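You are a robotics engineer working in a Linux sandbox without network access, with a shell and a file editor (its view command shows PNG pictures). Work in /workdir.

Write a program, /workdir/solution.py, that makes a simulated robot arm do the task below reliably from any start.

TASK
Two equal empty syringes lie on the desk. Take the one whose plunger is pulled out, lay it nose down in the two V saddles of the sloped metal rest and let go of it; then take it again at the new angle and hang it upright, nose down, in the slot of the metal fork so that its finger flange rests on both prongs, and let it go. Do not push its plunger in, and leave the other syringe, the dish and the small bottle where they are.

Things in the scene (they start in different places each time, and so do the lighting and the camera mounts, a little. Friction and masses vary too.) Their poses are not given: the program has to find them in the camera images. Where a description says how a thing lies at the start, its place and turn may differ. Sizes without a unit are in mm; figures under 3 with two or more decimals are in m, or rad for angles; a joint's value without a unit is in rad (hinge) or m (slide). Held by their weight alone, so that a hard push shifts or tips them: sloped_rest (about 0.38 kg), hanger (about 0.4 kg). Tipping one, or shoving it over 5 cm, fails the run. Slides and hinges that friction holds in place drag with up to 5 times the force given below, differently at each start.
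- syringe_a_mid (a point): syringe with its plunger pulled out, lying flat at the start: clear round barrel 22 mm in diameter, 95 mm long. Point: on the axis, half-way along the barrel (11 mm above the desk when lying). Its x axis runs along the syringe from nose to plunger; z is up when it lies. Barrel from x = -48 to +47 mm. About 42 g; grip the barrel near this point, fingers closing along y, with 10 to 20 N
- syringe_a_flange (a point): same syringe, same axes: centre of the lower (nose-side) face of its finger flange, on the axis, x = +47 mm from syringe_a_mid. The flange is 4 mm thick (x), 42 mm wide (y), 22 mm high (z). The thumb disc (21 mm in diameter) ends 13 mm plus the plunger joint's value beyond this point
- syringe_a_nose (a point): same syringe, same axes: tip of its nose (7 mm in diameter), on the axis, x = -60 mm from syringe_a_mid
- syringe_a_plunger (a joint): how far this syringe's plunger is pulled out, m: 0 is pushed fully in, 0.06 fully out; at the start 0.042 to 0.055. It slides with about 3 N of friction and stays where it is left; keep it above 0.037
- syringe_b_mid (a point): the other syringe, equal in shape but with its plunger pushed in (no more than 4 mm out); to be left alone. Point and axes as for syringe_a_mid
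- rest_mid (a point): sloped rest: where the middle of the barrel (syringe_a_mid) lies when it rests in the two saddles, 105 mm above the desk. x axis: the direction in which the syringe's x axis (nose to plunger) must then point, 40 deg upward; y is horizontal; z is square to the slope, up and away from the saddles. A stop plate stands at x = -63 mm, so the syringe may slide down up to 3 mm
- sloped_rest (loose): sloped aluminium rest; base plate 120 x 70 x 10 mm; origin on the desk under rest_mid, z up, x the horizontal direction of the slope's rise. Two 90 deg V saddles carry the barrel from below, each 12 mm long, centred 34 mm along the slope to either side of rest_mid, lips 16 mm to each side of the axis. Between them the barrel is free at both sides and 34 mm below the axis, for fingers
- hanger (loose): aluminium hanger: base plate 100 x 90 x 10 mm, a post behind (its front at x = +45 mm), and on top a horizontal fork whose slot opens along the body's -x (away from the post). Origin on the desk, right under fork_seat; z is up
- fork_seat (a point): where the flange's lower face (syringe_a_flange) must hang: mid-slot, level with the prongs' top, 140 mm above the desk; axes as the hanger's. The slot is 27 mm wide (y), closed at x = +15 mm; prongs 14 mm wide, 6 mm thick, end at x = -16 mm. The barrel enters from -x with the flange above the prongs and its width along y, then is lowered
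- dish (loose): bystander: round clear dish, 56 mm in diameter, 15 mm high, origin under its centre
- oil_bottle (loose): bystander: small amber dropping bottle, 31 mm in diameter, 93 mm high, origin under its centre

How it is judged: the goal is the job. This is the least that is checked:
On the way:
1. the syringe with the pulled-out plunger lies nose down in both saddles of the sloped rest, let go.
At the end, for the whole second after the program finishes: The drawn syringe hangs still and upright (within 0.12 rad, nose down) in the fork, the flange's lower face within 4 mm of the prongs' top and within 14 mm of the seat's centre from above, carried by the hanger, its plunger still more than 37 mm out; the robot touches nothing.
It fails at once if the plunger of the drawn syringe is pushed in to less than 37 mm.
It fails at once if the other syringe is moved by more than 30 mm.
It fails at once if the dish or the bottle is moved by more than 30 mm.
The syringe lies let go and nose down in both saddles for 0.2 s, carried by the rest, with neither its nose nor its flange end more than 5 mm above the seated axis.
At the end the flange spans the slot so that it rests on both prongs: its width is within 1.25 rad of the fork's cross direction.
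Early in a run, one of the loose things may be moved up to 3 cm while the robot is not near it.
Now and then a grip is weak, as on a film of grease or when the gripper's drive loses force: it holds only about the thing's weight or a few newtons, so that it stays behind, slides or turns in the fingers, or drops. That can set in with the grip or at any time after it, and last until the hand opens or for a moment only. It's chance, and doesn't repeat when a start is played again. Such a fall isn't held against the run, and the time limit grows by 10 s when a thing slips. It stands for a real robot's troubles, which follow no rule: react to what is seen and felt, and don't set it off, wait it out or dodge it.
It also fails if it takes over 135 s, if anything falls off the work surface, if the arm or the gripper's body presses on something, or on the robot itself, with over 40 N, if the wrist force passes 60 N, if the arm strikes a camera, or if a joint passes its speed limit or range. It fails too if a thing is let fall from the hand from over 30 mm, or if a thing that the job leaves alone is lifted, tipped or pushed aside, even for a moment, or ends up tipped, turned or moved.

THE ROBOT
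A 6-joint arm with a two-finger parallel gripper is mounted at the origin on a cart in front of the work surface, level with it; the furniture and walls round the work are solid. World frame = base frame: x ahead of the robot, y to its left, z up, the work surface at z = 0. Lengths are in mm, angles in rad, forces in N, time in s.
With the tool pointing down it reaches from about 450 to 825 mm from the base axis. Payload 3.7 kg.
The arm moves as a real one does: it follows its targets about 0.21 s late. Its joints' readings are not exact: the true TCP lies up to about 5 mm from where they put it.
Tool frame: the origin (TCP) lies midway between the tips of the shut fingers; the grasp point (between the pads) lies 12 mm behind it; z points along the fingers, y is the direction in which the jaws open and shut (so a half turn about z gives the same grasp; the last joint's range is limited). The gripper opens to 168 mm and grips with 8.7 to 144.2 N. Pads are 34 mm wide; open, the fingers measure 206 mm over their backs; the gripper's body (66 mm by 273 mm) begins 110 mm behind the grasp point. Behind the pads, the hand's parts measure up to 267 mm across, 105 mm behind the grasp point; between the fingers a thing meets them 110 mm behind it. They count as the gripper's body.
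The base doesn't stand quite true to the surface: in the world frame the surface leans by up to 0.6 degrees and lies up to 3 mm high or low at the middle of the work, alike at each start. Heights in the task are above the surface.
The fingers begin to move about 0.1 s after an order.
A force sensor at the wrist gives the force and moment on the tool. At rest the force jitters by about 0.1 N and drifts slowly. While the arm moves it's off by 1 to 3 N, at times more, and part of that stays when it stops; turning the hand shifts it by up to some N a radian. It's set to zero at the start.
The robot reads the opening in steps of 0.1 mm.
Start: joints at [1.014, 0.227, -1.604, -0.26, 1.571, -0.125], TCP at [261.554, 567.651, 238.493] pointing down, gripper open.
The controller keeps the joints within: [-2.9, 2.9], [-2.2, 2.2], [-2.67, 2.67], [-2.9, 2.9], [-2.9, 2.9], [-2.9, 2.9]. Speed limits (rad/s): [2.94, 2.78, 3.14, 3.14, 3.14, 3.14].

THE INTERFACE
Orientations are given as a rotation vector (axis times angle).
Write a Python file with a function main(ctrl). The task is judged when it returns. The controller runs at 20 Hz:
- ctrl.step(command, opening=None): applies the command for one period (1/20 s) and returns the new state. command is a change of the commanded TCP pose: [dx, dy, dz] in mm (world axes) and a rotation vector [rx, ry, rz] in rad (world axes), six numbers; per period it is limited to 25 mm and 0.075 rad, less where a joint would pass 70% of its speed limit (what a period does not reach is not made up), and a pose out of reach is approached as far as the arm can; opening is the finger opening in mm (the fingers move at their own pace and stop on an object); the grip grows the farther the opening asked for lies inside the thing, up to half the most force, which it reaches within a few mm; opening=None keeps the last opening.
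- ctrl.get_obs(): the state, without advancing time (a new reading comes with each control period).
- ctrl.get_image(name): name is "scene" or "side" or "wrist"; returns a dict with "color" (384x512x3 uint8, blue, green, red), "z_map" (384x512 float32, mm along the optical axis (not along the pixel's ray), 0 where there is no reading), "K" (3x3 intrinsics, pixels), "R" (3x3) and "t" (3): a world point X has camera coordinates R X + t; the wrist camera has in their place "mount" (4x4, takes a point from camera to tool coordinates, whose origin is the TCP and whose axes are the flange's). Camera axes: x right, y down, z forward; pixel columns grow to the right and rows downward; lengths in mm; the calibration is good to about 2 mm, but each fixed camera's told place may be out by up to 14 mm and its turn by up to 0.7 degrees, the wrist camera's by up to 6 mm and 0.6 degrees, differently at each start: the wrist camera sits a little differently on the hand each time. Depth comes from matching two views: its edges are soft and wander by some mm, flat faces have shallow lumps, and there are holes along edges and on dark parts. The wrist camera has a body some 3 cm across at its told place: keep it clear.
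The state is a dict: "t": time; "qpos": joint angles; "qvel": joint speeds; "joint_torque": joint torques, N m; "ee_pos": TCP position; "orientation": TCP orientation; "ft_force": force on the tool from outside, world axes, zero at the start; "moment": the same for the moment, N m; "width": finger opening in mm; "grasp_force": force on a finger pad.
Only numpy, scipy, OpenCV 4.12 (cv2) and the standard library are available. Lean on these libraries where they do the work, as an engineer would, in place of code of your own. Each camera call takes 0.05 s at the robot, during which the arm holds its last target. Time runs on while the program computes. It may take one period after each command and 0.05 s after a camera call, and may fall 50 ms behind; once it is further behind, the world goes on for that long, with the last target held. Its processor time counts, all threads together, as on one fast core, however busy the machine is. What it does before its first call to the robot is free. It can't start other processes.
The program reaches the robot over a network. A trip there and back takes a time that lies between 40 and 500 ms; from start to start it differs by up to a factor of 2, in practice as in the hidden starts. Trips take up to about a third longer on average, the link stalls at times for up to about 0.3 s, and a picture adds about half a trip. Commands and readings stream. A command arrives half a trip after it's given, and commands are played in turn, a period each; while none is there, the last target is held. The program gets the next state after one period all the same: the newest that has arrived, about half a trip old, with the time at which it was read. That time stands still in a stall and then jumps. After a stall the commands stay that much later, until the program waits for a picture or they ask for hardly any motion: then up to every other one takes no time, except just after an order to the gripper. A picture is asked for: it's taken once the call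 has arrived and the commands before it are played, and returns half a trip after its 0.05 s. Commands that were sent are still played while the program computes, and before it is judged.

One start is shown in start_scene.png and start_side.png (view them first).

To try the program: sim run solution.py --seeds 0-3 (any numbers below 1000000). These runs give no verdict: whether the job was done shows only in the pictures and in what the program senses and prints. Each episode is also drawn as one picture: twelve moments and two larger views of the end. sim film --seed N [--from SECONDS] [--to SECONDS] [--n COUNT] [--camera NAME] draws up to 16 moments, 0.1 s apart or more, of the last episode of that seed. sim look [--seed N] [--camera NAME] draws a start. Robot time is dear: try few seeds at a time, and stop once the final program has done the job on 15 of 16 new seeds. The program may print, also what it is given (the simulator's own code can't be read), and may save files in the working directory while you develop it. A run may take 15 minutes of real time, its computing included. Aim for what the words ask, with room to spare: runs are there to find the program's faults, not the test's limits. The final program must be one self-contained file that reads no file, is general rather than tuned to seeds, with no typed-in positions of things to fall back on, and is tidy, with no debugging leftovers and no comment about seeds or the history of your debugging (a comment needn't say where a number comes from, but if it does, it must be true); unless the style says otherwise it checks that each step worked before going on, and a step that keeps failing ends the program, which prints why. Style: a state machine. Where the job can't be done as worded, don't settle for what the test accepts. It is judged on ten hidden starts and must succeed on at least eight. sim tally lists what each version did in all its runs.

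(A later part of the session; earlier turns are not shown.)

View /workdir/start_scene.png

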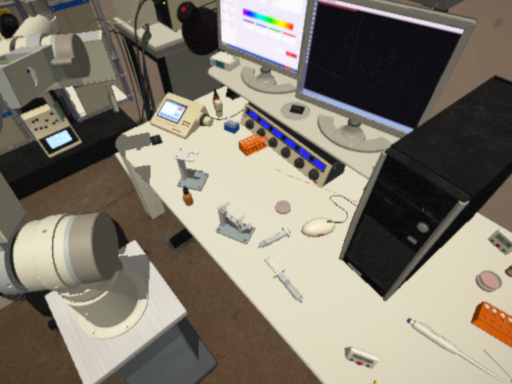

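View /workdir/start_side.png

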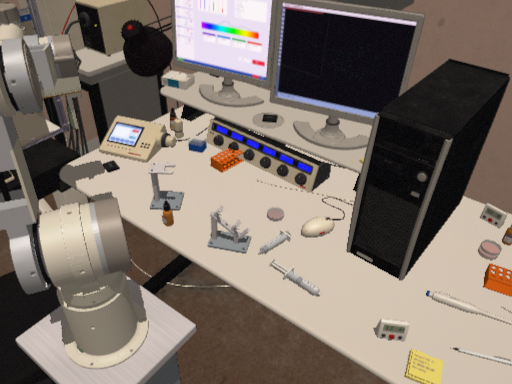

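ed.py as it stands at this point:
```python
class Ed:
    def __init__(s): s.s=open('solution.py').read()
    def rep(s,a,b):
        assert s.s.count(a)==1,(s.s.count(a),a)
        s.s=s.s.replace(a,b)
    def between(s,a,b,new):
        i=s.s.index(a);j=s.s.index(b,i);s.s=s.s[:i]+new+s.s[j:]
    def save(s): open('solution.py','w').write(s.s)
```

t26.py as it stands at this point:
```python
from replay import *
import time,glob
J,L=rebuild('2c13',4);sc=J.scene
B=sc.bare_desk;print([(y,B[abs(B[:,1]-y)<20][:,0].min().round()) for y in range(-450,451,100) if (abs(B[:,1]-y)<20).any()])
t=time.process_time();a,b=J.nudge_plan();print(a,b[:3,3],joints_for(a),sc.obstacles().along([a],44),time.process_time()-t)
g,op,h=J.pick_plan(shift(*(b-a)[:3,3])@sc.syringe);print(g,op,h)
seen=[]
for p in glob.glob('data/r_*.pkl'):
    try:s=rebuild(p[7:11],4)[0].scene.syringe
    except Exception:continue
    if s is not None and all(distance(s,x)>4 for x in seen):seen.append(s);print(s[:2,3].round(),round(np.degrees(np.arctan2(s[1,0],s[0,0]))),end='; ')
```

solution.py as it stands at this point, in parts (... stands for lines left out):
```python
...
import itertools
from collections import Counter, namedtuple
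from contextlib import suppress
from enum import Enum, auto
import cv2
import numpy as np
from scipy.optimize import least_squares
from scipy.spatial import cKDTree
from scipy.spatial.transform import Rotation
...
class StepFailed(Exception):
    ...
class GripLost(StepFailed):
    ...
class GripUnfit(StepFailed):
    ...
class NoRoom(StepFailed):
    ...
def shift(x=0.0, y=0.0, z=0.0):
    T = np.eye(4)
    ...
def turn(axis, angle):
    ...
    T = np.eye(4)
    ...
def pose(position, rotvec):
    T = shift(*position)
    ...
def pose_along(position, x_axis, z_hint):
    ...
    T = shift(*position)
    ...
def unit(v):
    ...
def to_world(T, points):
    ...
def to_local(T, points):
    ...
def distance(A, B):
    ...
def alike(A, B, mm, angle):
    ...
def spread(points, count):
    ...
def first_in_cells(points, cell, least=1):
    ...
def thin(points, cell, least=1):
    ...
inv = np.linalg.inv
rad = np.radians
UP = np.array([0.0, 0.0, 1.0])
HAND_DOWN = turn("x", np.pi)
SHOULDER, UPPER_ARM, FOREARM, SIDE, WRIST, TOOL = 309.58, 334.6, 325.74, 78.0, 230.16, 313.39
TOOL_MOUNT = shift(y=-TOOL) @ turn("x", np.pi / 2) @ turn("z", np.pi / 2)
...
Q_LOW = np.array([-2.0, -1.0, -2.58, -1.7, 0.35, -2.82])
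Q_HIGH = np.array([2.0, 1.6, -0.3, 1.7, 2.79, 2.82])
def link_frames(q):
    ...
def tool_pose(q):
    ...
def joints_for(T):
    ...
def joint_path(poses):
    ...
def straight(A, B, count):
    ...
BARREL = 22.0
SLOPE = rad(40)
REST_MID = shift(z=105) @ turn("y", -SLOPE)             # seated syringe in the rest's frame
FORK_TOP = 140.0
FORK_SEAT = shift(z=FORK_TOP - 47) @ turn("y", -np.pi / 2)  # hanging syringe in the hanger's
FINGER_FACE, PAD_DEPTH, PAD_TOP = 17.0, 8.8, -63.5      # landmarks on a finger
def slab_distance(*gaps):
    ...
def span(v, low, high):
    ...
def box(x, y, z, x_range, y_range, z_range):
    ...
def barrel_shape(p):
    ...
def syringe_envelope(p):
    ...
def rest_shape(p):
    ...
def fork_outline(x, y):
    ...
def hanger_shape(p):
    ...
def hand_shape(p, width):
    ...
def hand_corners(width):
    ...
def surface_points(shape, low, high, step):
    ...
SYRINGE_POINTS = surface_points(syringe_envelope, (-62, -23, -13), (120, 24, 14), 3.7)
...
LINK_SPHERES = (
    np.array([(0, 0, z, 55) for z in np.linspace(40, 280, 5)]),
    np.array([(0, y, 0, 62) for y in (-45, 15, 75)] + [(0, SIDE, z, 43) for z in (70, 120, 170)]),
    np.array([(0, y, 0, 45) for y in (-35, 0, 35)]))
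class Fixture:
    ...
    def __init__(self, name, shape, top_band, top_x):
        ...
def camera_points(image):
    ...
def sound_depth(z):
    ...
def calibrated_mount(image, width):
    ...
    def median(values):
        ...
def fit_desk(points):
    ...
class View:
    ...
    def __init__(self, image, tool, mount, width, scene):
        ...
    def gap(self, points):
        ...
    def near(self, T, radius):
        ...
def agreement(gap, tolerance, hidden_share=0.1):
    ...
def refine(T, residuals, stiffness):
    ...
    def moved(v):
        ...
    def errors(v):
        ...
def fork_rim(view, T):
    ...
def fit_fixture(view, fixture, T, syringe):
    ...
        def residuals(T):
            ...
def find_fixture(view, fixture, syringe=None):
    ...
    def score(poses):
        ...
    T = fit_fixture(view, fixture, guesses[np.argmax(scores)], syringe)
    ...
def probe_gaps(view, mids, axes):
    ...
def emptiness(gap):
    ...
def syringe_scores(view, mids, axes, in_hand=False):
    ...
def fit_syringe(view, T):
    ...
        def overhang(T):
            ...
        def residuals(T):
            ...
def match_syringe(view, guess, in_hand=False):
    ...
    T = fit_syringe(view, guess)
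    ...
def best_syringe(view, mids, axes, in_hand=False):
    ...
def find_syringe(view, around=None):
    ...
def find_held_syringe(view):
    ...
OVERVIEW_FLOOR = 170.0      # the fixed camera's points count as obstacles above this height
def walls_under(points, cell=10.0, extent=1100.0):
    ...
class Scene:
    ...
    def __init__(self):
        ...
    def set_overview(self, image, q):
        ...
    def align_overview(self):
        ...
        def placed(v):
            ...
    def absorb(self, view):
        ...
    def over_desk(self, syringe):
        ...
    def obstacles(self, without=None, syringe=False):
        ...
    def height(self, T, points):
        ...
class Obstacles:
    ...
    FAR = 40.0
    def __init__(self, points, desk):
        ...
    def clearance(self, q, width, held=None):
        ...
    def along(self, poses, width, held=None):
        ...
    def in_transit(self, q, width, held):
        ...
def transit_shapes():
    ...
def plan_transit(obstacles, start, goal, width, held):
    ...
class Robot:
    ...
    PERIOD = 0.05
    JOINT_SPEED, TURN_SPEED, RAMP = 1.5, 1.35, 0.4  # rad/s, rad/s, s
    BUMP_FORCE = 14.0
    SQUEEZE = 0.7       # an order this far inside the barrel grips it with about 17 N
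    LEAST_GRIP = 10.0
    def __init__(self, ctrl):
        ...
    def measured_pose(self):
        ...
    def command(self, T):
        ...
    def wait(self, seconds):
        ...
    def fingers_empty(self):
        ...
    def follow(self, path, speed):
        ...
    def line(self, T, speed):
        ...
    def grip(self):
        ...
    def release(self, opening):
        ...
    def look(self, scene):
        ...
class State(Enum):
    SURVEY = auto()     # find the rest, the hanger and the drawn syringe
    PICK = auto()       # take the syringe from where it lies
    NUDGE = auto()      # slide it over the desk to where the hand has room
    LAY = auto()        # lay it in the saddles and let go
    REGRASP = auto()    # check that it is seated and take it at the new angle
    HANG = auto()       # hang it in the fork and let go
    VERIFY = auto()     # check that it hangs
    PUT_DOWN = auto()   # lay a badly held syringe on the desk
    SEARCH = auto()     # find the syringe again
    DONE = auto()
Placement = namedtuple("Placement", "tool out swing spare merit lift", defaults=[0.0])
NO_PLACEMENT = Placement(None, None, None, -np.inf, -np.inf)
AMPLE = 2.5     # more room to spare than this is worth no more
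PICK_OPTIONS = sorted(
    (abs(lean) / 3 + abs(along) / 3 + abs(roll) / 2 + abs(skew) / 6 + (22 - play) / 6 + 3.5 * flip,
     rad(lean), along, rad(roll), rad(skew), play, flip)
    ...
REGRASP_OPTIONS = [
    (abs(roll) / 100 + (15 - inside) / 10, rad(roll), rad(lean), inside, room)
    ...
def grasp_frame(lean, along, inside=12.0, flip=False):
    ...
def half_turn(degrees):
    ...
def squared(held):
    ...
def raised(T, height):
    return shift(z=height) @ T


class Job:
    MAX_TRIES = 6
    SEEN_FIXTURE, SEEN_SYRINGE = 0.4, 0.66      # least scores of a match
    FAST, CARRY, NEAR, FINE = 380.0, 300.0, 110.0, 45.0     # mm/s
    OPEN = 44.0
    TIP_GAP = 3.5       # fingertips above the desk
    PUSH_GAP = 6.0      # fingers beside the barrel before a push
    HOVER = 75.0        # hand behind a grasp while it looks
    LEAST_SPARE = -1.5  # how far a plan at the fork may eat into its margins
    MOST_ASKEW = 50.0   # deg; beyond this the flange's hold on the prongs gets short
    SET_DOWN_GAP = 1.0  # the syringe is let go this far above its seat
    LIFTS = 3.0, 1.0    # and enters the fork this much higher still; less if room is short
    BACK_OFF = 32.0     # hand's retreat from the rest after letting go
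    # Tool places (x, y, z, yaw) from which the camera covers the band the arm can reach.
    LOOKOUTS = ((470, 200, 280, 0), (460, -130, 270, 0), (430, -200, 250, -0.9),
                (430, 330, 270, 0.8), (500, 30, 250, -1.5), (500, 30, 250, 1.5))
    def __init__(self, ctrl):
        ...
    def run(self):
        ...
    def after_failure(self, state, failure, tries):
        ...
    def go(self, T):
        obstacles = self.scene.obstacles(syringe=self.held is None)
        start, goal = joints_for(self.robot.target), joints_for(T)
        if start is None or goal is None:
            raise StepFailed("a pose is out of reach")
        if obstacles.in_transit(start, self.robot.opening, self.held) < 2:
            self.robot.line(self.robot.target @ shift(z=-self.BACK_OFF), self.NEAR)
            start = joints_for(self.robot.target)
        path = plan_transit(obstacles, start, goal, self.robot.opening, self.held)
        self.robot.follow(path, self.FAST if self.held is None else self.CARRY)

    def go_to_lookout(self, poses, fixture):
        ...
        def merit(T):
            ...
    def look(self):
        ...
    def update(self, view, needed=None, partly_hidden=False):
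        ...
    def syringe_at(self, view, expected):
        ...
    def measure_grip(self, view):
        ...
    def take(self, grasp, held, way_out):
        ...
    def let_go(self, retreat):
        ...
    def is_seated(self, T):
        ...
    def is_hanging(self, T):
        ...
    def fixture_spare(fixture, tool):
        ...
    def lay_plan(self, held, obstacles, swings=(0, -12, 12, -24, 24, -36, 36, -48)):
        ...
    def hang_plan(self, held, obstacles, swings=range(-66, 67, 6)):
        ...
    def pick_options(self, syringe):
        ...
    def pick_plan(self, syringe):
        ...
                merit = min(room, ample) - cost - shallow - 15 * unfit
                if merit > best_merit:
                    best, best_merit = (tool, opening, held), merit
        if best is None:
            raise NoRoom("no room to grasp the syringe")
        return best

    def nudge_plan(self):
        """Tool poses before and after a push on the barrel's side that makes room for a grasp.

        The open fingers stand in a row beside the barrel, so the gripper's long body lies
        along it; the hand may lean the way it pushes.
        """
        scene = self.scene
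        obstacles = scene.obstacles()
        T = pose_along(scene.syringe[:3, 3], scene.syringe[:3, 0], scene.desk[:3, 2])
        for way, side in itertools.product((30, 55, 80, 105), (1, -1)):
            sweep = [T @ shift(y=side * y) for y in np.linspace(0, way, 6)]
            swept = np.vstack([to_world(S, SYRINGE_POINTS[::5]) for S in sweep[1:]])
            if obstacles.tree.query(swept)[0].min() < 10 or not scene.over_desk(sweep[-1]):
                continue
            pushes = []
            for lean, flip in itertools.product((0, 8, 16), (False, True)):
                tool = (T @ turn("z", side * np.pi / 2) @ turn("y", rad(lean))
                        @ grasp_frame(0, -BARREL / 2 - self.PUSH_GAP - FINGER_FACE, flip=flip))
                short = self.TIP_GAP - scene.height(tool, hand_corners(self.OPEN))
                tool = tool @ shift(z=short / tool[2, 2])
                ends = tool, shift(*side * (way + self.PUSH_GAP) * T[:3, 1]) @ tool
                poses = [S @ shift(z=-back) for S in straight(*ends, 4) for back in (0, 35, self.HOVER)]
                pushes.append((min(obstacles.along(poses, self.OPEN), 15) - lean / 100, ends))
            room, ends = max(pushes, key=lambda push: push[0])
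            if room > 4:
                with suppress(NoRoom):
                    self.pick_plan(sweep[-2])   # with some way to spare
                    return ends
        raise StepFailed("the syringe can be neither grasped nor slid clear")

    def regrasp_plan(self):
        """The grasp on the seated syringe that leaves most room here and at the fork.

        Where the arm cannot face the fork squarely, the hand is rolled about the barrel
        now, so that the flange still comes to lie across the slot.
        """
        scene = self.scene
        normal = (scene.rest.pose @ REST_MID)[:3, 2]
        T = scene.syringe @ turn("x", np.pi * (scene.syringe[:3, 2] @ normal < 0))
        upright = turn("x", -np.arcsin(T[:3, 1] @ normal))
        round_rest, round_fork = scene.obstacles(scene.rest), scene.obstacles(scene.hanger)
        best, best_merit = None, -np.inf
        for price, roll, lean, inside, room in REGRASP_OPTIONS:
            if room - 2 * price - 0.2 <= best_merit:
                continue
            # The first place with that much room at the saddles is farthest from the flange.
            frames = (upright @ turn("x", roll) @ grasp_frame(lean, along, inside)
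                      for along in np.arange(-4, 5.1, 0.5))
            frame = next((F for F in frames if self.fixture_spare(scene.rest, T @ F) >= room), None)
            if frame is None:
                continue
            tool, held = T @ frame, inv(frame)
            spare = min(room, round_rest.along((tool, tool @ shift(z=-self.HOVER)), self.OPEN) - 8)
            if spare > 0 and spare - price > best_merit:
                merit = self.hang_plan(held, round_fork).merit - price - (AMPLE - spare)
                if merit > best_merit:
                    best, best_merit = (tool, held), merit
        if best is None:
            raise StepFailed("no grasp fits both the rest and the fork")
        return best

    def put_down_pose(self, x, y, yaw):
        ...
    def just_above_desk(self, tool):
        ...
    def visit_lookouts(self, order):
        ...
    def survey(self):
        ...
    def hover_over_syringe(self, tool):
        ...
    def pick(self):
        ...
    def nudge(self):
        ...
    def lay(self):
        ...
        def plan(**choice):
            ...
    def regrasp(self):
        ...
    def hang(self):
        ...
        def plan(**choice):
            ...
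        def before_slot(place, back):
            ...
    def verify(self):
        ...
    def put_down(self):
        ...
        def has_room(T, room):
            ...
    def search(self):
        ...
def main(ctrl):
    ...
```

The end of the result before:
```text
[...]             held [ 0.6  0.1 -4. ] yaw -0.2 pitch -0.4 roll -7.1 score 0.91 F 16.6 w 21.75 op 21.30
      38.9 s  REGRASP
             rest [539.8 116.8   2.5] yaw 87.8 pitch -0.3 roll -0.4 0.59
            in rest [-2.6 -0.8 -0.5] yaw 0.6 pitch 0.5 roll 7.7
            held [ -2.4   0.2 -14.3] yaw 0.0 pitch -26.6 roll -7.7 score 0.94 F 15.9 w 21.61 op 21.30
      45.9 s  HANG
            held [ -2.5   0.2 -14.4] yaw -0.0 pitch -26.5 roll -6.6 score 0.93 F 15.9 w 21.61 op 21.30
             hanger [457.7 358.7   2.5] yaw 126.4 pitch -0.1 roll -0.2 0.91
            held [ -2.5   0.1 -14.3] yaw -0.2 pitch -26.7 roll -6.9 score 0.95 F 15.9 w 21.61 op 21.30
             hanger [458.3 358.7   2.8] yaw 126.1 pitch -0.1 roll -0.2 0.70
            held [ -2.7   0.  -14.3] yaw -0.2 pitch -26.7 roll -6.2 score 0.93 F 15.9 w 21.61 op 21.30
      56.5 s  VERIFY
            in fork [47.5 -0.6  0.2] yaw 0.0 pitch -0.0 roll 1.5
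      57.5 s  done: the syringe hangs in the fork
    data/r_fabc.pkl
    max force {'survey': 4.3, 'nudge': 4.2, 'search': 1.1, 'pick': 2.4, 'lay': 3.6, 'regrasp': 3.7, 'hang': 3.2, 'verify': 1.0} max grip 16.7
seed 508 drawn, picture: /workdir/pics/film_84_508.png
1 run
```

```bash
cd /workdir && export OPENBLAS_NUM_THREADS=1; cat > t27.py <<'E'
import solution as S, sys, numpy as np
o=S.plan_transit
def p(ob,s,g,w,h):
    try:return o(ob,s,g,w,h)
    except S.StepFailed:
        print(s,g,[round(ob.in_transit(q,w,h),1) for q in (s,g)],S.tool_pose(s)[:3,3],S.tool_pose(g)[:3,3])
        for d in ((-60,0,0),(-100,0,0),(-60,60,0),(0,0,100),(-80,0,80)):
            print('   ',d,[round(ob.in_transit(S.joints_for(T),w,h)) if S.joints_for(T) is not None else None for T in S.straight(S.tool_pose(s),S.shift(*d)@S.tool_pose(s),5)])
        raise
S.plan_transit=p
for k in (4,26,44,53,58,61,80,91):
    sys.argv=['',str(k),str(k+1)];exec(open('mc2.py').read())
print(sc.walls[(sc.walls[:,1]<-330)&(sc.walls[:,1]>-480)].min(0),sc.walls[(sc.walls[:,1]<-330)&(sc.walls[:,1]>-480)&(sc.walls[:,0]<700)].max(0))
E
python3 t27.py
```

```text
[-0.72  0.51 -1.88 -0.82  1.57  2.56] [-0.37  1.03 -0.47  0.66  1.98 -2.6 ] [np.float64(21.9), np.float64(36.7)] [ 516.69 -348.61   52.75] [676.45 -43.13 141.69]
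    (-60, 0, 0) [22, 36, 40, 40, 40]
    (-100, 0, 0) [22, 40, 40, 40, 40]
    (-60, 60, 0) [22, 36, 40, 40, 40]
    (0, 0, 100) [22, 16, 13, 10, 11]
    (-80, 0, 80) [22, 36, 40, 40, 40]
4 FAIL no free path ['go([tool @ shift(ahead, side, -back) for'] A (516,-348,171) R (570,-10,120) H (516,375,155) O (424,125,16) cpu 1.0 move 2.9
[-0.79  0.64 -1.64 -0.72  1.57  2.22] [-0.35  0.63 -1.13  0.43  1.91 -2.71] [np.float64(8.6), np.float64(40.0)] [ 534.1  -424.77   53.07] [563.88 -13.43 142.95]
    (-60, 0, 0) [9, 23, 38, 40, 40]
    (-100, 0, 0) [9, 33, 40, 40, 40]
    (-60, 60, 0) [9, 21, 35, 40, 40]
    (0, 0, 100) [9, 9, 1, 1, 1]
    (-80, 0, 80) [9, 28, 40, 40, 40]
26 FAIL no free path ['go([tool @ shift(ahead, side, -back) for'] A (537,-421,-136) R (571,96,129) H (539,309,112) O (381,176,25) cpu 3.2 move 2.9
[-0.8   0.59 -1.74 -0.76  1.57  2.41] [-0.27  0.88 -0.73  0.55  1.96 -2.63] [np.float64(30.6), np.float64(40.0)] [ 513.1  -412.71   52.92] [642.65  22.99 141.32]
    (-60, 0, 0) [31, 40, 40, 40, 40]
    (-100, 0, 0) [31, 40, 40, 40, 40]
    (-60, 60, 0) [31, 40, 40, 40, 40]
    (0, 0, 100) [31, 31, 27, 27, 27]
    (-80, 0, 80) [31, 40, 40, 40, 40]
44 FAIL no free path ['go([tool @ shift(ahead, side, -back) for'] A (513,-412,176) R (532,41,128) H (462,451,150) O (412,71,10) cpu 1.5 move 2.9
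[-0.8   0.56 -1.78 -0.78  1.57  2.15] [-0.43  0.25 -1.72 -0.1   2.21  1.08] [np.float64(26.8), np.float64(40.0)] [ 505.51 -404.73   52.86] [589.3   19.36 198.91]
    (-60, 0, 0) [27, 27, 30, 38, 40]
    (-100, 0, 0) [27, 28, 40, 40, 40]
    (-60, 60, 0) [27, 12, 10, 22, 24]
    (0, 0, 100) [27, 23, -1, -7, -5]
    (-80, 0, 80) [27, 27, 21, 34, 40]
53 FAIL no free path ['go([tool @ shift(ahead, side, -back) for'] A (505,-404,46) R (630,31,87) H (445,314,132) O (390,193,27) cpu 2.3 move 2.6
[-0.69  0.4  -2.06 -0.89  1.57  1.93] [-0.41  0.87 -0.77  0.47  2.03 -2.52] [np.float64(15.7), np.float64(34.7)] [ 488.52 -302.     52.47] [667.23 -55.37 141.68]
    (-60, 0, 0) [16, 30, 40, 40, 40]
    (-100, 0, 0) [16, 40, 40, 40, 40]
    (-60, 60, 0) [16, 29, 35, 40, 39]
    (0, 0, 100) [16, 16, 16, 16, 16]
    (-80, 0, 80) [16, 35, 40, 40, 40]
58 FAIL no free path ['go([tool @ shift(ahead, side, -back) for'] A (488,-301,-150) R (566,-8,113) H (412,404,147) O (452,47,6) cpu 1.6 move 2.5
[-0.78  0.58 -1.75 -0.76  1.57  2.46] [-0.38  0.83 -0.87  0.25  2.17 -2.19] [np.float64(22.8), np.float64(35.6)] [ 520.12 -401.5    52.93] [733.77 -22.47 170.85]
    (-60, 0, 0) [23, 38, 40, 40, 40]
    (-100, 0, 0) [23, 40, 40, 40, 40]
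    (-60, 60, 0) [23, 39, 40, 40, 40]
    (0, 0, 100) [23, 23, 20, 19, 19]
    (-80, 0, 80) [23, 40, 40, 40, 40]
61 FAIL no free path ['go([tool @ shift(ahead, side, -back) for'] A (520,-401,138) R (654,17,96) H (493,239,133) O (553,91,10) cpu 1.6 move 2.9
[-0.75  0.55 -1.8  -0.79  1.57  2.67] [-0.35  0.47 -1.3   0.27  2.11  0.78] [np.float64(16.0), np.float64(40.0)] [ 522.15 -377.72   52.87] [603.15  34.39 198.94]
    (-60, 0, 0) [16, 30, 40, 40, 40]
    (-100, 0, 0) [16, 40, 40, 40, 40]
    (-60, 60, 0) [16, 32, 22, 12, 22]
    (0, 0, 100) [16, 16, -2, -10, -7]
    (-80, 0, 80) [16, 28, 10, 22, 40]
80 FAIL no free path ['go([tool @ shift(ahead, side, -back) for'] A (522,-377,-63) R (637,59,107) H (465,221,120) O (467,47,6) cpu 2.1 move 3.0
[-0.69  0.5  -1.88 -0.82  1.57  2.36] [-0.4   0.74 -0.89  0.52  1.97 -2.61] [np.float64(14.3), np.float64(40.0)] [ 526.68 -330.12   52.75] [616.68 -45.11 170.31]
    (-60, 0, 0) [14, 28, 40, 40, 40]
    (-100, 0, 0) [14, 38, 40, 40, 40]
    (-60, 60, 0) [14, 33, 33, 28, 27]
    (0, 0, 100) [14, 11, 8, 5, 6]
    (-80, 0, 80) [14, 28, 40, 40, 40]
91 FAIL no free path ['go([tool @ shift(ahead, side, -back) for'] A (526,-330,-126) R (659,33,119) H (435,291,135) O (502,103,12) cpu 2.1 move 2.9
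[ 590. -470.  120.] [ 690. -340.  480.]
```

```bash
cd /workdir && export OPENBLAS_NUM_THREADS=1; cat > e.py <<'E'
from ed import Ed
e=Ed()
e.rep('''        path = plan_transit(obstacles, start, goal, self.robot.opening, self.held)
        self.robot.follow(path, self.FAST if self.held is None else self.CARRY)
''','''
        def plan(*stops):
            return [plan_transit(obstacles, a, b, self.robot.opening, self.held)
                    for a, b in zip(stops, stops[1:])]

        try:
            paths = plan(start, goal)
        except StepFailed:      # go round by open space and turn the hand there
            paths = plan(start, *(np.r_[joints_for(self.ALOFT)[:5], q[5]] for q in (start, goal)), goal)
        for path in paths:
            self.robot.follow(path, self.FAST if self.held is None else self.CARRY)
''')
e.rep('''    # Tool places (x, y, z, yaw) from''','''    ALOFT = shift(470, 50, 280) @ HAND_DOWN     # high over the middle of the arm's reach
    # Tool places (x, y, z, yaw) from''')
e.between("    def nudge_plan(self):","    def regrasp_plan(self):",'''    def push_poses(self, T, direction, way, obstacles):
        """Tool poses before and after a push on a barrel's side, and the room they have.

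        The open fingers stand in a row beside the barrel, square to the push, so that the
        gripper's long body lies about along the barrel. The hand may lean the way it pushes.
        """
        skew = np.arcsin(abs(direction @ T[:3, 0]))
        gap = self.PUSH_GAP + (self.OPEN / 2 + 18) * np.tan(skew)
        behind = BARREL / 2 + gap + FINGER_FACE
        pushes = []
        for lean, flip in itertools.product((0, 8, 16), (False, True)):
            tool = (pose_along(T[:3, 3], direction, T[:3, 2]) @ turn("y", rad(lean))
                    @ grasp_frame(0, -behind, flip=flip))
            short = self.TIP_GAP - self.scene.height(tool, hand_corners(self.OPEN))
            tool = tool @ shift(z=short / tool[2, 2])
            ends = tool, shift(*(way + gap) * direction) @ tool
            poses = [S @ shift(z=-back) for S in straight(*ends, 4) for back in (0, 35, self.HOVER)]
            pushes.append((ends, min(obstacles.along(poses, self.OPEN), 15) - lean / 100))
        return max(pushes, key=lambda push: push[1])

    def nudge_plan(self):
        """The shortest, squarest push after which the syringe can be grasped."""
        scene = self.scene
        obstacles = scene.obstacles()
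        T = pose_along(scene.syringe[:3, 3], scene.syringe[:3, 0], scene.desk[:3, 2])
        for skew, way, side in itertools.product((0, 15, -15), (30, 55, 80, 105), (1, -1)):
            turned = T @ turn("z", rad(skew))   # the fingers turn it square to the push
            sweep = straight(T, turned @ shift(y=side * way), 6)[1:]
            swept = np.vstack([to_world(S, SYRINGE_POINTS[::5]) for S in sweep])
            if obstacles.tree.query(swept)[0].min() > 10 and scene.over_desk(sweep[-1]):
                ends, room = self.push_poses(T, side * turned[:3, 1], way, obstacles)
                if room > 4:
                    with suppress(NoRoom):
                        self.pick_plan(sweep[-2])   # with some way to spare
                        return ends
        raise StepFailed("the syringe can be neither grasped nor slid clear")

''')
e.save()
E
python3 e.py; awk 'length>105{print FILENAME": "FNR": "length}' solution.py; for i in 0 1 2 3; do python3 mc2.py $((i*30)) $((i*30+30)) > mc$i.txt & done; wait; cat mc?.txt | grep  'FAIL' | cut -c1-190;  cat mc?.txt | grep -c 'nudge [1-9]'; cat mc?.txt | grep -o 'move [0-9.]*' | sort -k2 -n | tail -3
```

```text
3 FAIL the syringe can be neither grasped nor slid clear ['a,b=J.nudge_plan();go(a@shift(z=-75));J.'] A (554,-389,97) R (649,-50,80) H (388,346,158) O (458,180,22) cpu 0.8 move 0.0
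5 FAIL lay ["if sp<0: raise GripUnfit('lay')"] A (530,-393,-71) R (580,-52,105) H (580,356,120) O (437,184,23) cpu 1.8 move 3.1
6 FAIL the syringe can be neither grasped nor slid clear ['a,b=J.nudge_plan();go(a@shift(z=-75));J.'] A (533,-400,-114) R (500,159,126) H (564,307,124) O (358,202,30) cpu 0.8 move 0.0
14 FAIL lay ["if sp<0: raise GripUnfit('lay')"] A (510,-442,82) R (564,182,135) H (462,340,145) O (391,214,29) cpu 2.1 move 3.0
16 FAIL lay ["if sp<0: raise GripUnfit('lay')"] A (478,-425,-86) R (541,115,135) H (470,288,137) O (386,196,27) cpu 2.1 move 1.4
19 FAIL lay ["if sp<0: raise GripUnfit('lay')"] A (544,-369,112) R (457,0,112) H (446,418,134) O (449,166,21) cpu 1.6 move 3.0
23 FAIL the syringe can be neither grasped nor slid clear ['a,b=J.nudge_plan();go(a@shift(z=-75));J.'] A (542,-397,105) R (640,-61,90) H (409,294,141) O (403,121,17) cpu 1.2 move 0.0
28 FAIL lay ["if sp<0: raise GripUnfit('lay')"] A (488,-426,-83) R (611,111,130) H (458,445,152) O (410,181,24) cpu 1.1 move 1.4
36 FAIL lay ["if sp<0: raise GripUnfit('lay')"] A (485,-417,-92) R (594,116,102) H (509,372,136) O (409,86,12) cpu 2.3 move 2.6
38 FAIL the syringe can be neither grasped nor slid clear ['a,b=J.nudge_plan();go(a@shift(z=-75));J.'] A (557,-324,-139) R (598,56,99) H (635,328,111) O (426,88,11) cpu 0.7 move 0.0
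39 FAIL the syringe can be neither grasped nor slid clear ['a,b=J.nudge_plan();go(a@shift(z=-75));J.'] A (562,-380,-85) R (614,-78,97) H (577,320,119) O (500,62,7) cpu 0.8 move 0.0
67 FAIL lay ["if sp<0: raise GripUnfit('lay')"] A (535,-349,-97) R (485,20,99) H (439,388,128) O (453,249,29) cpu 1.7 move 2.1
70 FAIL lay ["if sp<0: raise GripUnfit('lay')"] A (489,-449,-76) R (639,127,111) H (472,370,131) O (436,47,6) cpu 2.1 move 3.2
75 FAIL the syringe can be neither grasped nor slid clear ['a,b=J.nudge_plan();go(a@shift(z=-75));J.'] A (562,-326,-144) R (600,129,112) H (657,298,111) O (467,140,17) cpu 0.7 move 0.0
76 FAIL the syringe can be neither grasped nor slid clear ['a,b=J.nudge_plan();go(a@shift(z=-75));J.'] A (548,-348,-120) R (475,49,120) H (469,366,133) O (519,186,20) cpu 0.8 move 0.0
87 FAIL the syringe can be neither grasped nor slid clear ['a,b=J.nudge_plan();go(a@shift(z=-75));J.'] A (533,-403,-113) R (595,-32,100) H (444,374,152) O (389,129,18) cpu 0.7 move 0.0
97 FAIL the syringe can be neither grasped nor slid clear ['a,b=J.nudge_plan();go(a@shift(z=-75));J.'] A (555,-399,98) R (497,9,81) H (518,275,143) O (494,127,15) cpu 0.8 move 0.0
100 FAIL lay ["if sp<0: raise GripUnfit('lay')"] A (542,-351,-84) R (619,145,134) H (449,353,118) O (496,284,30) cpu 1.7 move 2.2
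109 FAIL lay ["if sp<0: raise GripUnfit('lay')"] A (543,-324,-91) R (640,-48,88) H (460,408,135) O (403,168,23) cpu 2.4 move 1.9
110 FAIL the syringe can be neither grasped nor slid clear ['a,b=J.nudge_plan();go(a@shift(z=-75));J.'] A (526,-448,-81) R (565,-16,82) H (595,371,116) O (431,57,8) cpu 1.7 move 0.0
112 FAIL the syringe can be neither grasped nor slid clear ['a,b=J.nudge_plan();go(a@shift(z=-75));J.'] A (548,-410,112) R (446,-46,96) H (400,349,154) O (521,241,25) cpu 0.7 move 0.0
113 FAIL the syringe can be neither grasped nor slid clear ['a,b=J.nudge_plan();go(a@shift(z=-75));J.'] A (553,-435,-106) R (509,39,86) H (532,368,123) O (482,167,19) cpu 0.8 move 0.0
115 FAIL the syringe can be neither grasped nor slid clear ['a,b=J.nudge_plan();go(a@shift(z=-75));J.'] A (529,-388,78) R (615,-86,77) H (561,394,137) O (482,70,8) cpu 2.0 move 0.0
116 FAIL the syringe can be neither grasped nor slid clear ['a,b=J.nudge_plan();go(a@shift(z=-75));J.'] A (551,-396,89) R (601,74,98) H (640,379,121) O (449,46,6) cpu 0.8 move 0.0
118 FAIL lay ["if sp<0: raise GripUnfit('lay')"] A (536,-389,-122) R (578,10,121) H (443,348,146) O (452,148,18) cpu 2.2 move 2.8
10
move 15.3
move 15.4
move 15.6
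```

```bash
cd /workdir && export OPENBLAS_NUM_THREADS=1; cat > t28.py <<'E'
import solution as S, sys, numpy as np
class Stop(Exception):pass
def look(s):raise Stop
for k in (5,14,16,19,28,36,67,70,100,109,118):
    sys.argv=['',str(k),str(k+1)];exec(open('mc2.py').read().replace('print(k','(lambda *a,**k:0)(k'))
    J.look=lambda:look(0)
    try:J.put_down()
    except Stop:
        T=raised(J.robot.target,-70)@J.held;g,op,h=J.pick_plan(T);print(k,J.info,'put at',T[:3,3],'then',op,h[:3,3],J.lay_plan(h,sc.obstacles(sc.rest)).spare)
    except StepFailed as e:print(k,e)
for k in (6,110,115,87,23):
    sys.argv=['',str(k),str(k+1)];exec(open('mc2.py').read());ob=sc.obstacles();T=sc.syringe;print('B',Bp[:2,3])
    for sk in (0,15,-15):
      t=T@turn('z',rad(sk));side=-np.sign(t[0,1])
      print(sk,[(round(ob.tree.query(np.vstack([to_world(X,SYRINGE_POINTS[::5]) for X in straight(T,t@shift(y=side*w),6)[1:]]))[0].min()),round(J.push_poses(T,side*t[:3,1],w,ob)[1],0)) for w in (30,55,80,105)])
E
python3 t28.py
```

```text
5 (np.float64(92.63930960121395), np.float64(-18.0), np.float64(-1.0)) put at [578.23 117.22  17.72] then 44.0 [  0.  -0. -11.] 2.5
14 (np.float64(92.63930960121395), np.float64(-31.0), np.float64(-1.0)) put at [ 437.42 -299.26   18.2 ] then 44.0 [  0.   0. -11.] 2.5
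16 (np.float64(92.63930960121395), np.float64(18.0), np.float64(1.0)) put at [ 437.42 -299.26   18.2 ] then 44.0 [  0.   0. -11.] 2.5
19 (np.float64(92.63930960121395), np.float64(-18.0), np.float64(1.0)) put at [ 517.76 -282.86   18.57] then 44.0 [  0.   0. -11.] 2.5
28 (np.float64(92.63930960121395), np.float64(31.0), np.float64(1.0)) put at [ 437.42 -299.26   18.2 ] then 44.0 [  0.  -0. -11.] 2.5
36 (np.float64(92.63930960121395), np.float64(18.0), np.float64(1.0)) put at [ 449.   -138.89   17.79] then 44.0 [  0.   0. -11.] 2.5
67 (np.float64(73.89594145717764), np.float64(-31.0), np.float64(-1.0)) put at [ 517.76 -282.86   18.57] then 44.0 [  0.  -0. -11.] 2.5
70 (np.float64(92.63930960121395), np.float64(-31.0), np.float64(-1.0)) put at [ 578.23 -117.21   18.4 ] then 44.0 [  0.  -0. -11.] 2.5
100 (np.float64(61.21977342762326), np.float64(-31.0), np.float64(-1.0)) put at [ 517.76 -282.86   18.57] then 44.0 [  0.  -0. -11.] 2.5
109 (np.float64(61.21977342762326), np.float64(-31.0), np.float64(-1.0)) put at [ 517.76 -282.86   18.57] then 44.0 [  0.   0. -11.] 2.4551803750269467
118 (np.float64(92.63930960121395), np.float64(-18.0), np.float64(1.0)) put at [ 486.94 -333.13   18.56] then 44.0 [  0.   0. -11.] 2.5
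6 FAIL the syringe can be neither grasped nor slid clear ['a,b=J.nudge_plan();go(a@shift(z=-75));J.'] A (533,-400,-114) R (500,159,126) H (564,307,124) O (358,202,30) cpu 0.9 move 0.0
B [ 369.37 -309.76]
0 [(42, np.float64(-5.0)), (46, np.float64(-5.0)), (50, np.float64(-5.0)), (33, np.float64(-5.0))]
15 [(44, np.float64(-0.0)), (49, np.float64(-0.0)), (54, np.float64(-0.0)), (36, np.float64(-0.0))]
-15 [(39, np.float64(-32.0)), (42, np.float64(-32.0)), (40, np.float64(-32.0)), (19, np.float64(-32.0))]
110 FAIL the syringe can be neither grasped nor slid clear ['a,b=J.nudge_plan();go(a@shift(z=-75));J.'] A (526,-448,-81) R (565,-16,82) H (595,371,116) O (431,57,8) cpu 1.9 move 0.0
B [ 442.07 -391.98]
0 [(15, 15.0), (2, np.float64(9.0)), (1, np.float64(-1.0)), (1, np.float64(-8.0))]
15 [(7, np.float64(-15.0)), (1, np.float64(-15.0)), (1, np.float64(-15.0)), (1, np.float64(-15.0))]
-15 [(18, np.float64(3.0)), (2, np.float64(3.0)), (1, np.float64(3.0)), (0, np.float64(-8.0))]
115 FAIL the syringe can be neither grasped nor slid clear ['a,b=J.nudge_plan();go(a@shift(z=-75));J.'] A (529,-388,78) R (615,-86,77) H (561,394,137) O (482,70,8) cpu 2.6 move 0.0
B [ 434.32 -317.12]
0 [(16, np.float64(15.0)), (1, np.float64(15.0)), (1, np.float64(15.0)), (0, np.float64(6.0))]
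15 [(1, np.float64(9.0)), (2, np.float64(9.0)), (2, np.float64(9.0)), (1, np.float64(9.0))]
-15 [(21, np.float64(-20.0)), (2, np.float64(-20.0)), (1, np.float64(-20.0)), (1, np.float64(-20.0))]
87 FAIL the syringe can be neither grasped nor slid clear ['a,b=J.nudge_plan();go(a@shift(z=-75));J.'] A (533,-403,-113) R (595,-32,100) H (444,374,152) O (389,129,18) cpu 0.7 move 0.0
B [ 456.71 -344.87]
0 [(1, np.float64(-4.0)), (1, np.float64(-4.0)), (1, np.float64(-4.0)), (1, np.float64(-4.0))]
15 [(1, np.float64(0.0)), (2, np.float64(-5.0)), (0, np.float64(-2.0)), (1, np.float64(-5.0))]
-15 [(3, np.float64(-32.0)), (1, np.float64(-32.0)), (1, np.float64(-32.0)), (1, np.float64(-32.0))]
23 FAIL the syringe can be neither grasped nor slid clear ['a,b=J.nudge_plan();go(a@shift(z=-75));J.'] A (542,-397,105) R (640,-61,90) H (409,294,141) O (403,121,17) cpu 1.3 move 0.0
B [ 370.27 -324.32]
0 [(56, np.float64(-14.0)), (33, np.float64(-14.0)), (9, np.float64(-14.0)), (0, np.float64(-14.0))]
15 [(33, np.float64(-28.0)), (9, np.float64(-28.0)), (1, np.float64(-28.0)), (1, np.float64(-28.0))]
-15 [(56, np.float64(1.0)), (40, np.float64(1.0)), (16, np.float64(1.0)), (1, np.float64(1.0))]
```

```bash
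cd /workdir && export OPENBLAS_NUM_THREADS=1; cat > e.py <<'E'
from ed import Ed
e=Ed()
e.between("    def push_poses(self","    def regrasp_plan(self):",'''    def push_poses(self, T, direction, way, obstacles):
        """Tool poses before and after a push on a barrel's side, and the room they have.

        The open fingers stand in a row beside the barrel, so that the gripper's long body
        lies along it. The hand may lean the way it pushes.
        """
        pushes = []
        for lean, flip in itertools.product((0, 8, 16), (False, True)):
            tool = (pose_along(T[:3, 3], direction, T[:3, 2]) @ turn("y", rad(lean))
                    @ grasp_frame(0, -BARREL / 2 - self.PUSH_GAP - FINGER_FACE, flip=flip))
            short = self.TIP_GAP - self.scene.height(tool, hand_corners(self.OPEN))
            tool = tool @ shift(z=short / tool[2, 2])
            ends = tool, shift(*(way + self.PUSH_GAP) * direction) @ tool
            poses = [S @ shift(z=-back) for S in straight(*ends, 4) for back in (0, 35, self.HOVER)]
            pushes.append((ends, min(obstacles.along(poses, self.OPEN), 15) - lean / 100))
        return max(pushes, key=lambda push: push[1])

    def nudge_plan(self):
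        """The shortest push after which the syringe can be grasped."""
        scene = self.scene
        obstacles = scene.obstacles()
        T = pose_along(scene.syringe[:3, 3], scene.syringe[:3, 0], scene.desk[:3, 2])
        for way, side in itertools.product((30, 55, 80, 105), (1, -1)):
            sweep = straight(T, T @ shift(y=side * way), 6)[1:]
            swept = np.vstack([to_world(S, SYRINGE_POINTS[::5]) for S in sweep])
            if obstacles.tree.query(swept)[0].min() > 10 and scene.over_desk(sweep[-1]):
                ends, room = self.push_poses(T, side * T[:3, 1], way, obstacles)
                if room > 4:
                    with suppress(NoRoom):
                        self.pick_plan(sweep[-2])   # with some way to spare
                        return ends
        raise StepFailed("the syringe can be neither grasped nor slid clear")

''')
e.save()
E
python3 e.py; awk 'length>105{print FILENAME": "FNR": "length}' solution.py; python3 t26.py | sed -n 2,5p; for i in 0 1 2 3; do python3 mc.py $((i*50)) $((i*50+50)) > mc$i.txt & done; wait; cat mc?.txt | grep  'FAIL' | cut -c1-160; md5sum solution.py;  sim run solution.py --seeds 508 2>&1 | tail -18
```

```text
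[[  -0.96   -0.1     0.28  567.79]
 [  -0.09    1.      0.03 -416.99]
 [  -0.28   -0.     -0.96   11.89]
 [   0.      0.      0.      1.  ]] [ 482.2  -425.39   11.79] [-0.84  0.78 -1.79 -1.17  1.8   2.22] 14.51360161468024 2.241608489
56 FAIL lay ["if sp<0: raise GripUnfit('lay')"] A (525,-289,153) R (694,-132,95) H (637,369,132) O (400,188,25) cpu 6.1 move 2.9
112 FAIL lay ["if sp<0: raise GripUnfit('lay')"] A (517,-320,80) R (440,-88,90) H (400,349,154) O (521,241,25) cpu 1.8 move 2.0
144 FAIL lay ["if sp<0: raise GripUnfit('lay')"] A (542,-61,54) R (656,-116,95) H (574,231,121) O (460,247,28) cpu 7.9 move 1.1
194 FAIL lay ["if sp<0: raise GripUnfit('lay')"] A (598,-162,4) R (465,111,113) H (499,431,154) O (529,192,20) cpu 2.6 move 1.0
6a4cd6e9ddd8bc08306a40d7d71c807e  solution.py
       0.0 s  SURVEY
       6.3 s  PICK
       6.3 s  PICK: no room to grasp the syringe
       6.3 s  NUDGE
      17.1 s  SEARCH
      18.1 s  PICK
      27.3 s  LAY
      27.3 s  LAY: the syringe cannot be laid in the rest as it is held
      27.3 s  PUT_DOWN
      32.9 s  SEARCH
      33.9 s  PICK
      40.6 s  LAY
      48.9 s  REGRASP
      58.0 s  HANG
      68.6 s  VERIFY
      69.5 s  done: the syringe hangs in the fork
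seed 508 drawn, picture: /workdir/pics/film_85_508.png
1 run
```

View /workdir/pics/film_85_508.png

```bash
cd /workdir && sim run solution.py --seeds 600-603 2>&1 | tee o1.txt | grep -v "s  \(SURVEY\|PICK\|LAY\|REGRASP\|HANG\|VERIFY\)$"
```

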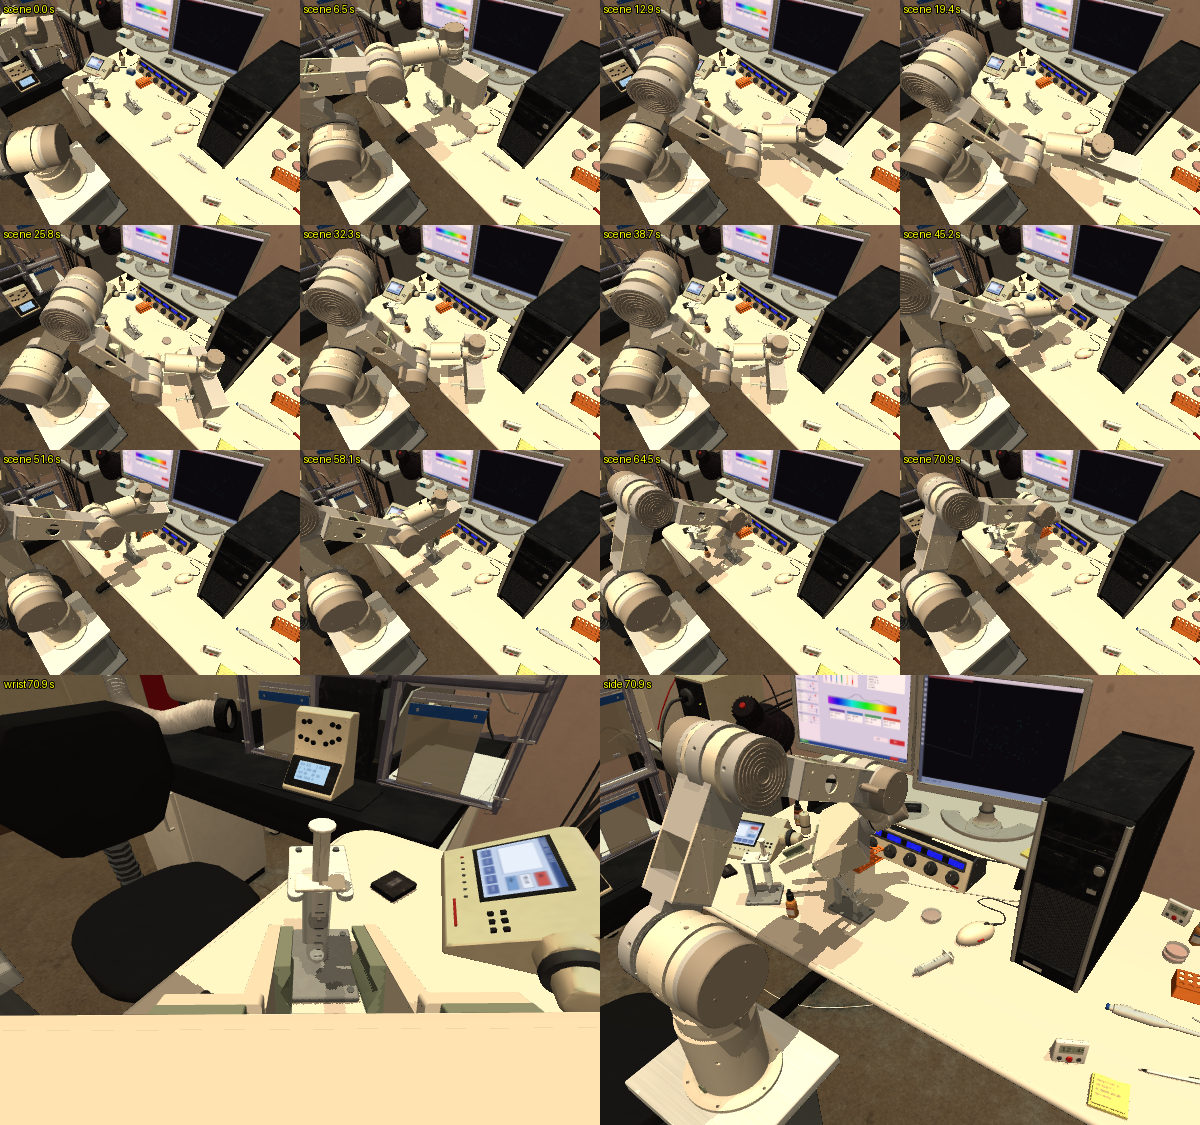

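```text
seed 600: ran (47.33 s, 1.32 s of it while the program computed)
  peaks (forces smoothed over 0.04 s; joint_speed as a share of its limit): {'wrist_N': 3.19, 'joint_speed': 0.45}
  printed:
      45.8 s  done: the syringe hangs in the fork
seed 601: ran (49.91 s, 1.38 s of it while the program computed)
  peaks (forces smoothed over 0.04 s; joint_speed as a share of its limit): {'wrist_N': 3.63, 'joint_speed': 0.47}
  printed:
      48.4 s  done: the syringe hangs in the fork
seed 602: ran (44.23 s, 1.57 s of it while the program computed)
  peaks (forces smoothed over 0.04 s; joint_speed as a share of its limit): {'wrist_N': 3.93, 'joint_speed': 0.45}
  printed:
      42.8 s  done: the syringe hangs in the fork
seed 603: ran (19.98 s, 3.47 s of it while the program computed)
  peaks (forces smoothed over 0.04 s; joint_speed as a share of its limit): {'wrist_N': 3.11, 'joint_speed': 0.26}
  printed:
       7.5 s  PICK: no room to grasp the syringe
       7.5 s  NUDGE
       7.5 s  NUDGE: the syringe can be neither grasped nor slid clear
       7.5 s  SEARCH
       9.2 s  PICK: no room to grasp the syringe
       9.2 s  NUDGE
       9.2 s  NUDGE: the syringe can be neither grasped nor slid clear
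       9.2 s  SEARCH
      11.0 s  PICK: no room to grasp the syringe
      11.0 s  NUDGE
      11.0 s  NUDGE: the syringe can be neither grasped nor slid clear
      11.0 s  SEARCH
      12.8 s  PICK: no room to grasp the syringe
      12.8 s  NUDGE
      12.8 s  NUDGE: the syringe can be neither grasped nor slid clear
      12.8 s  SEARCH
      14.7 s  PICK: no room to grasp the syringe
      14.7 s  NUDGE
      14.7 s  NUDGE: the syringe can be neither grasped nor slid clear
      14.7 s  SEARCH
      16.4 s  PICK: no room to grasp the syringe
      16.4 s  NUDGE
      16.4 s  NUDGE: the syringe can be neither grasped nor slid clear
      16.4 s  SEARCH
    giving up: PICK keeps failing; last trouble: NUDGE: the syringe can be neither grasped nor slid clear
seed 600 drawn, picture: /workdir/pics/film_89_600.png
seed 601 drawn, picture: /workdir/pics/film_89_601.png
seed 602 drawn, picture: /workdir/pics/film_89_602.png
seed 603 drawn, picture: /workdir/pics/film_89_603.png
4 run
```

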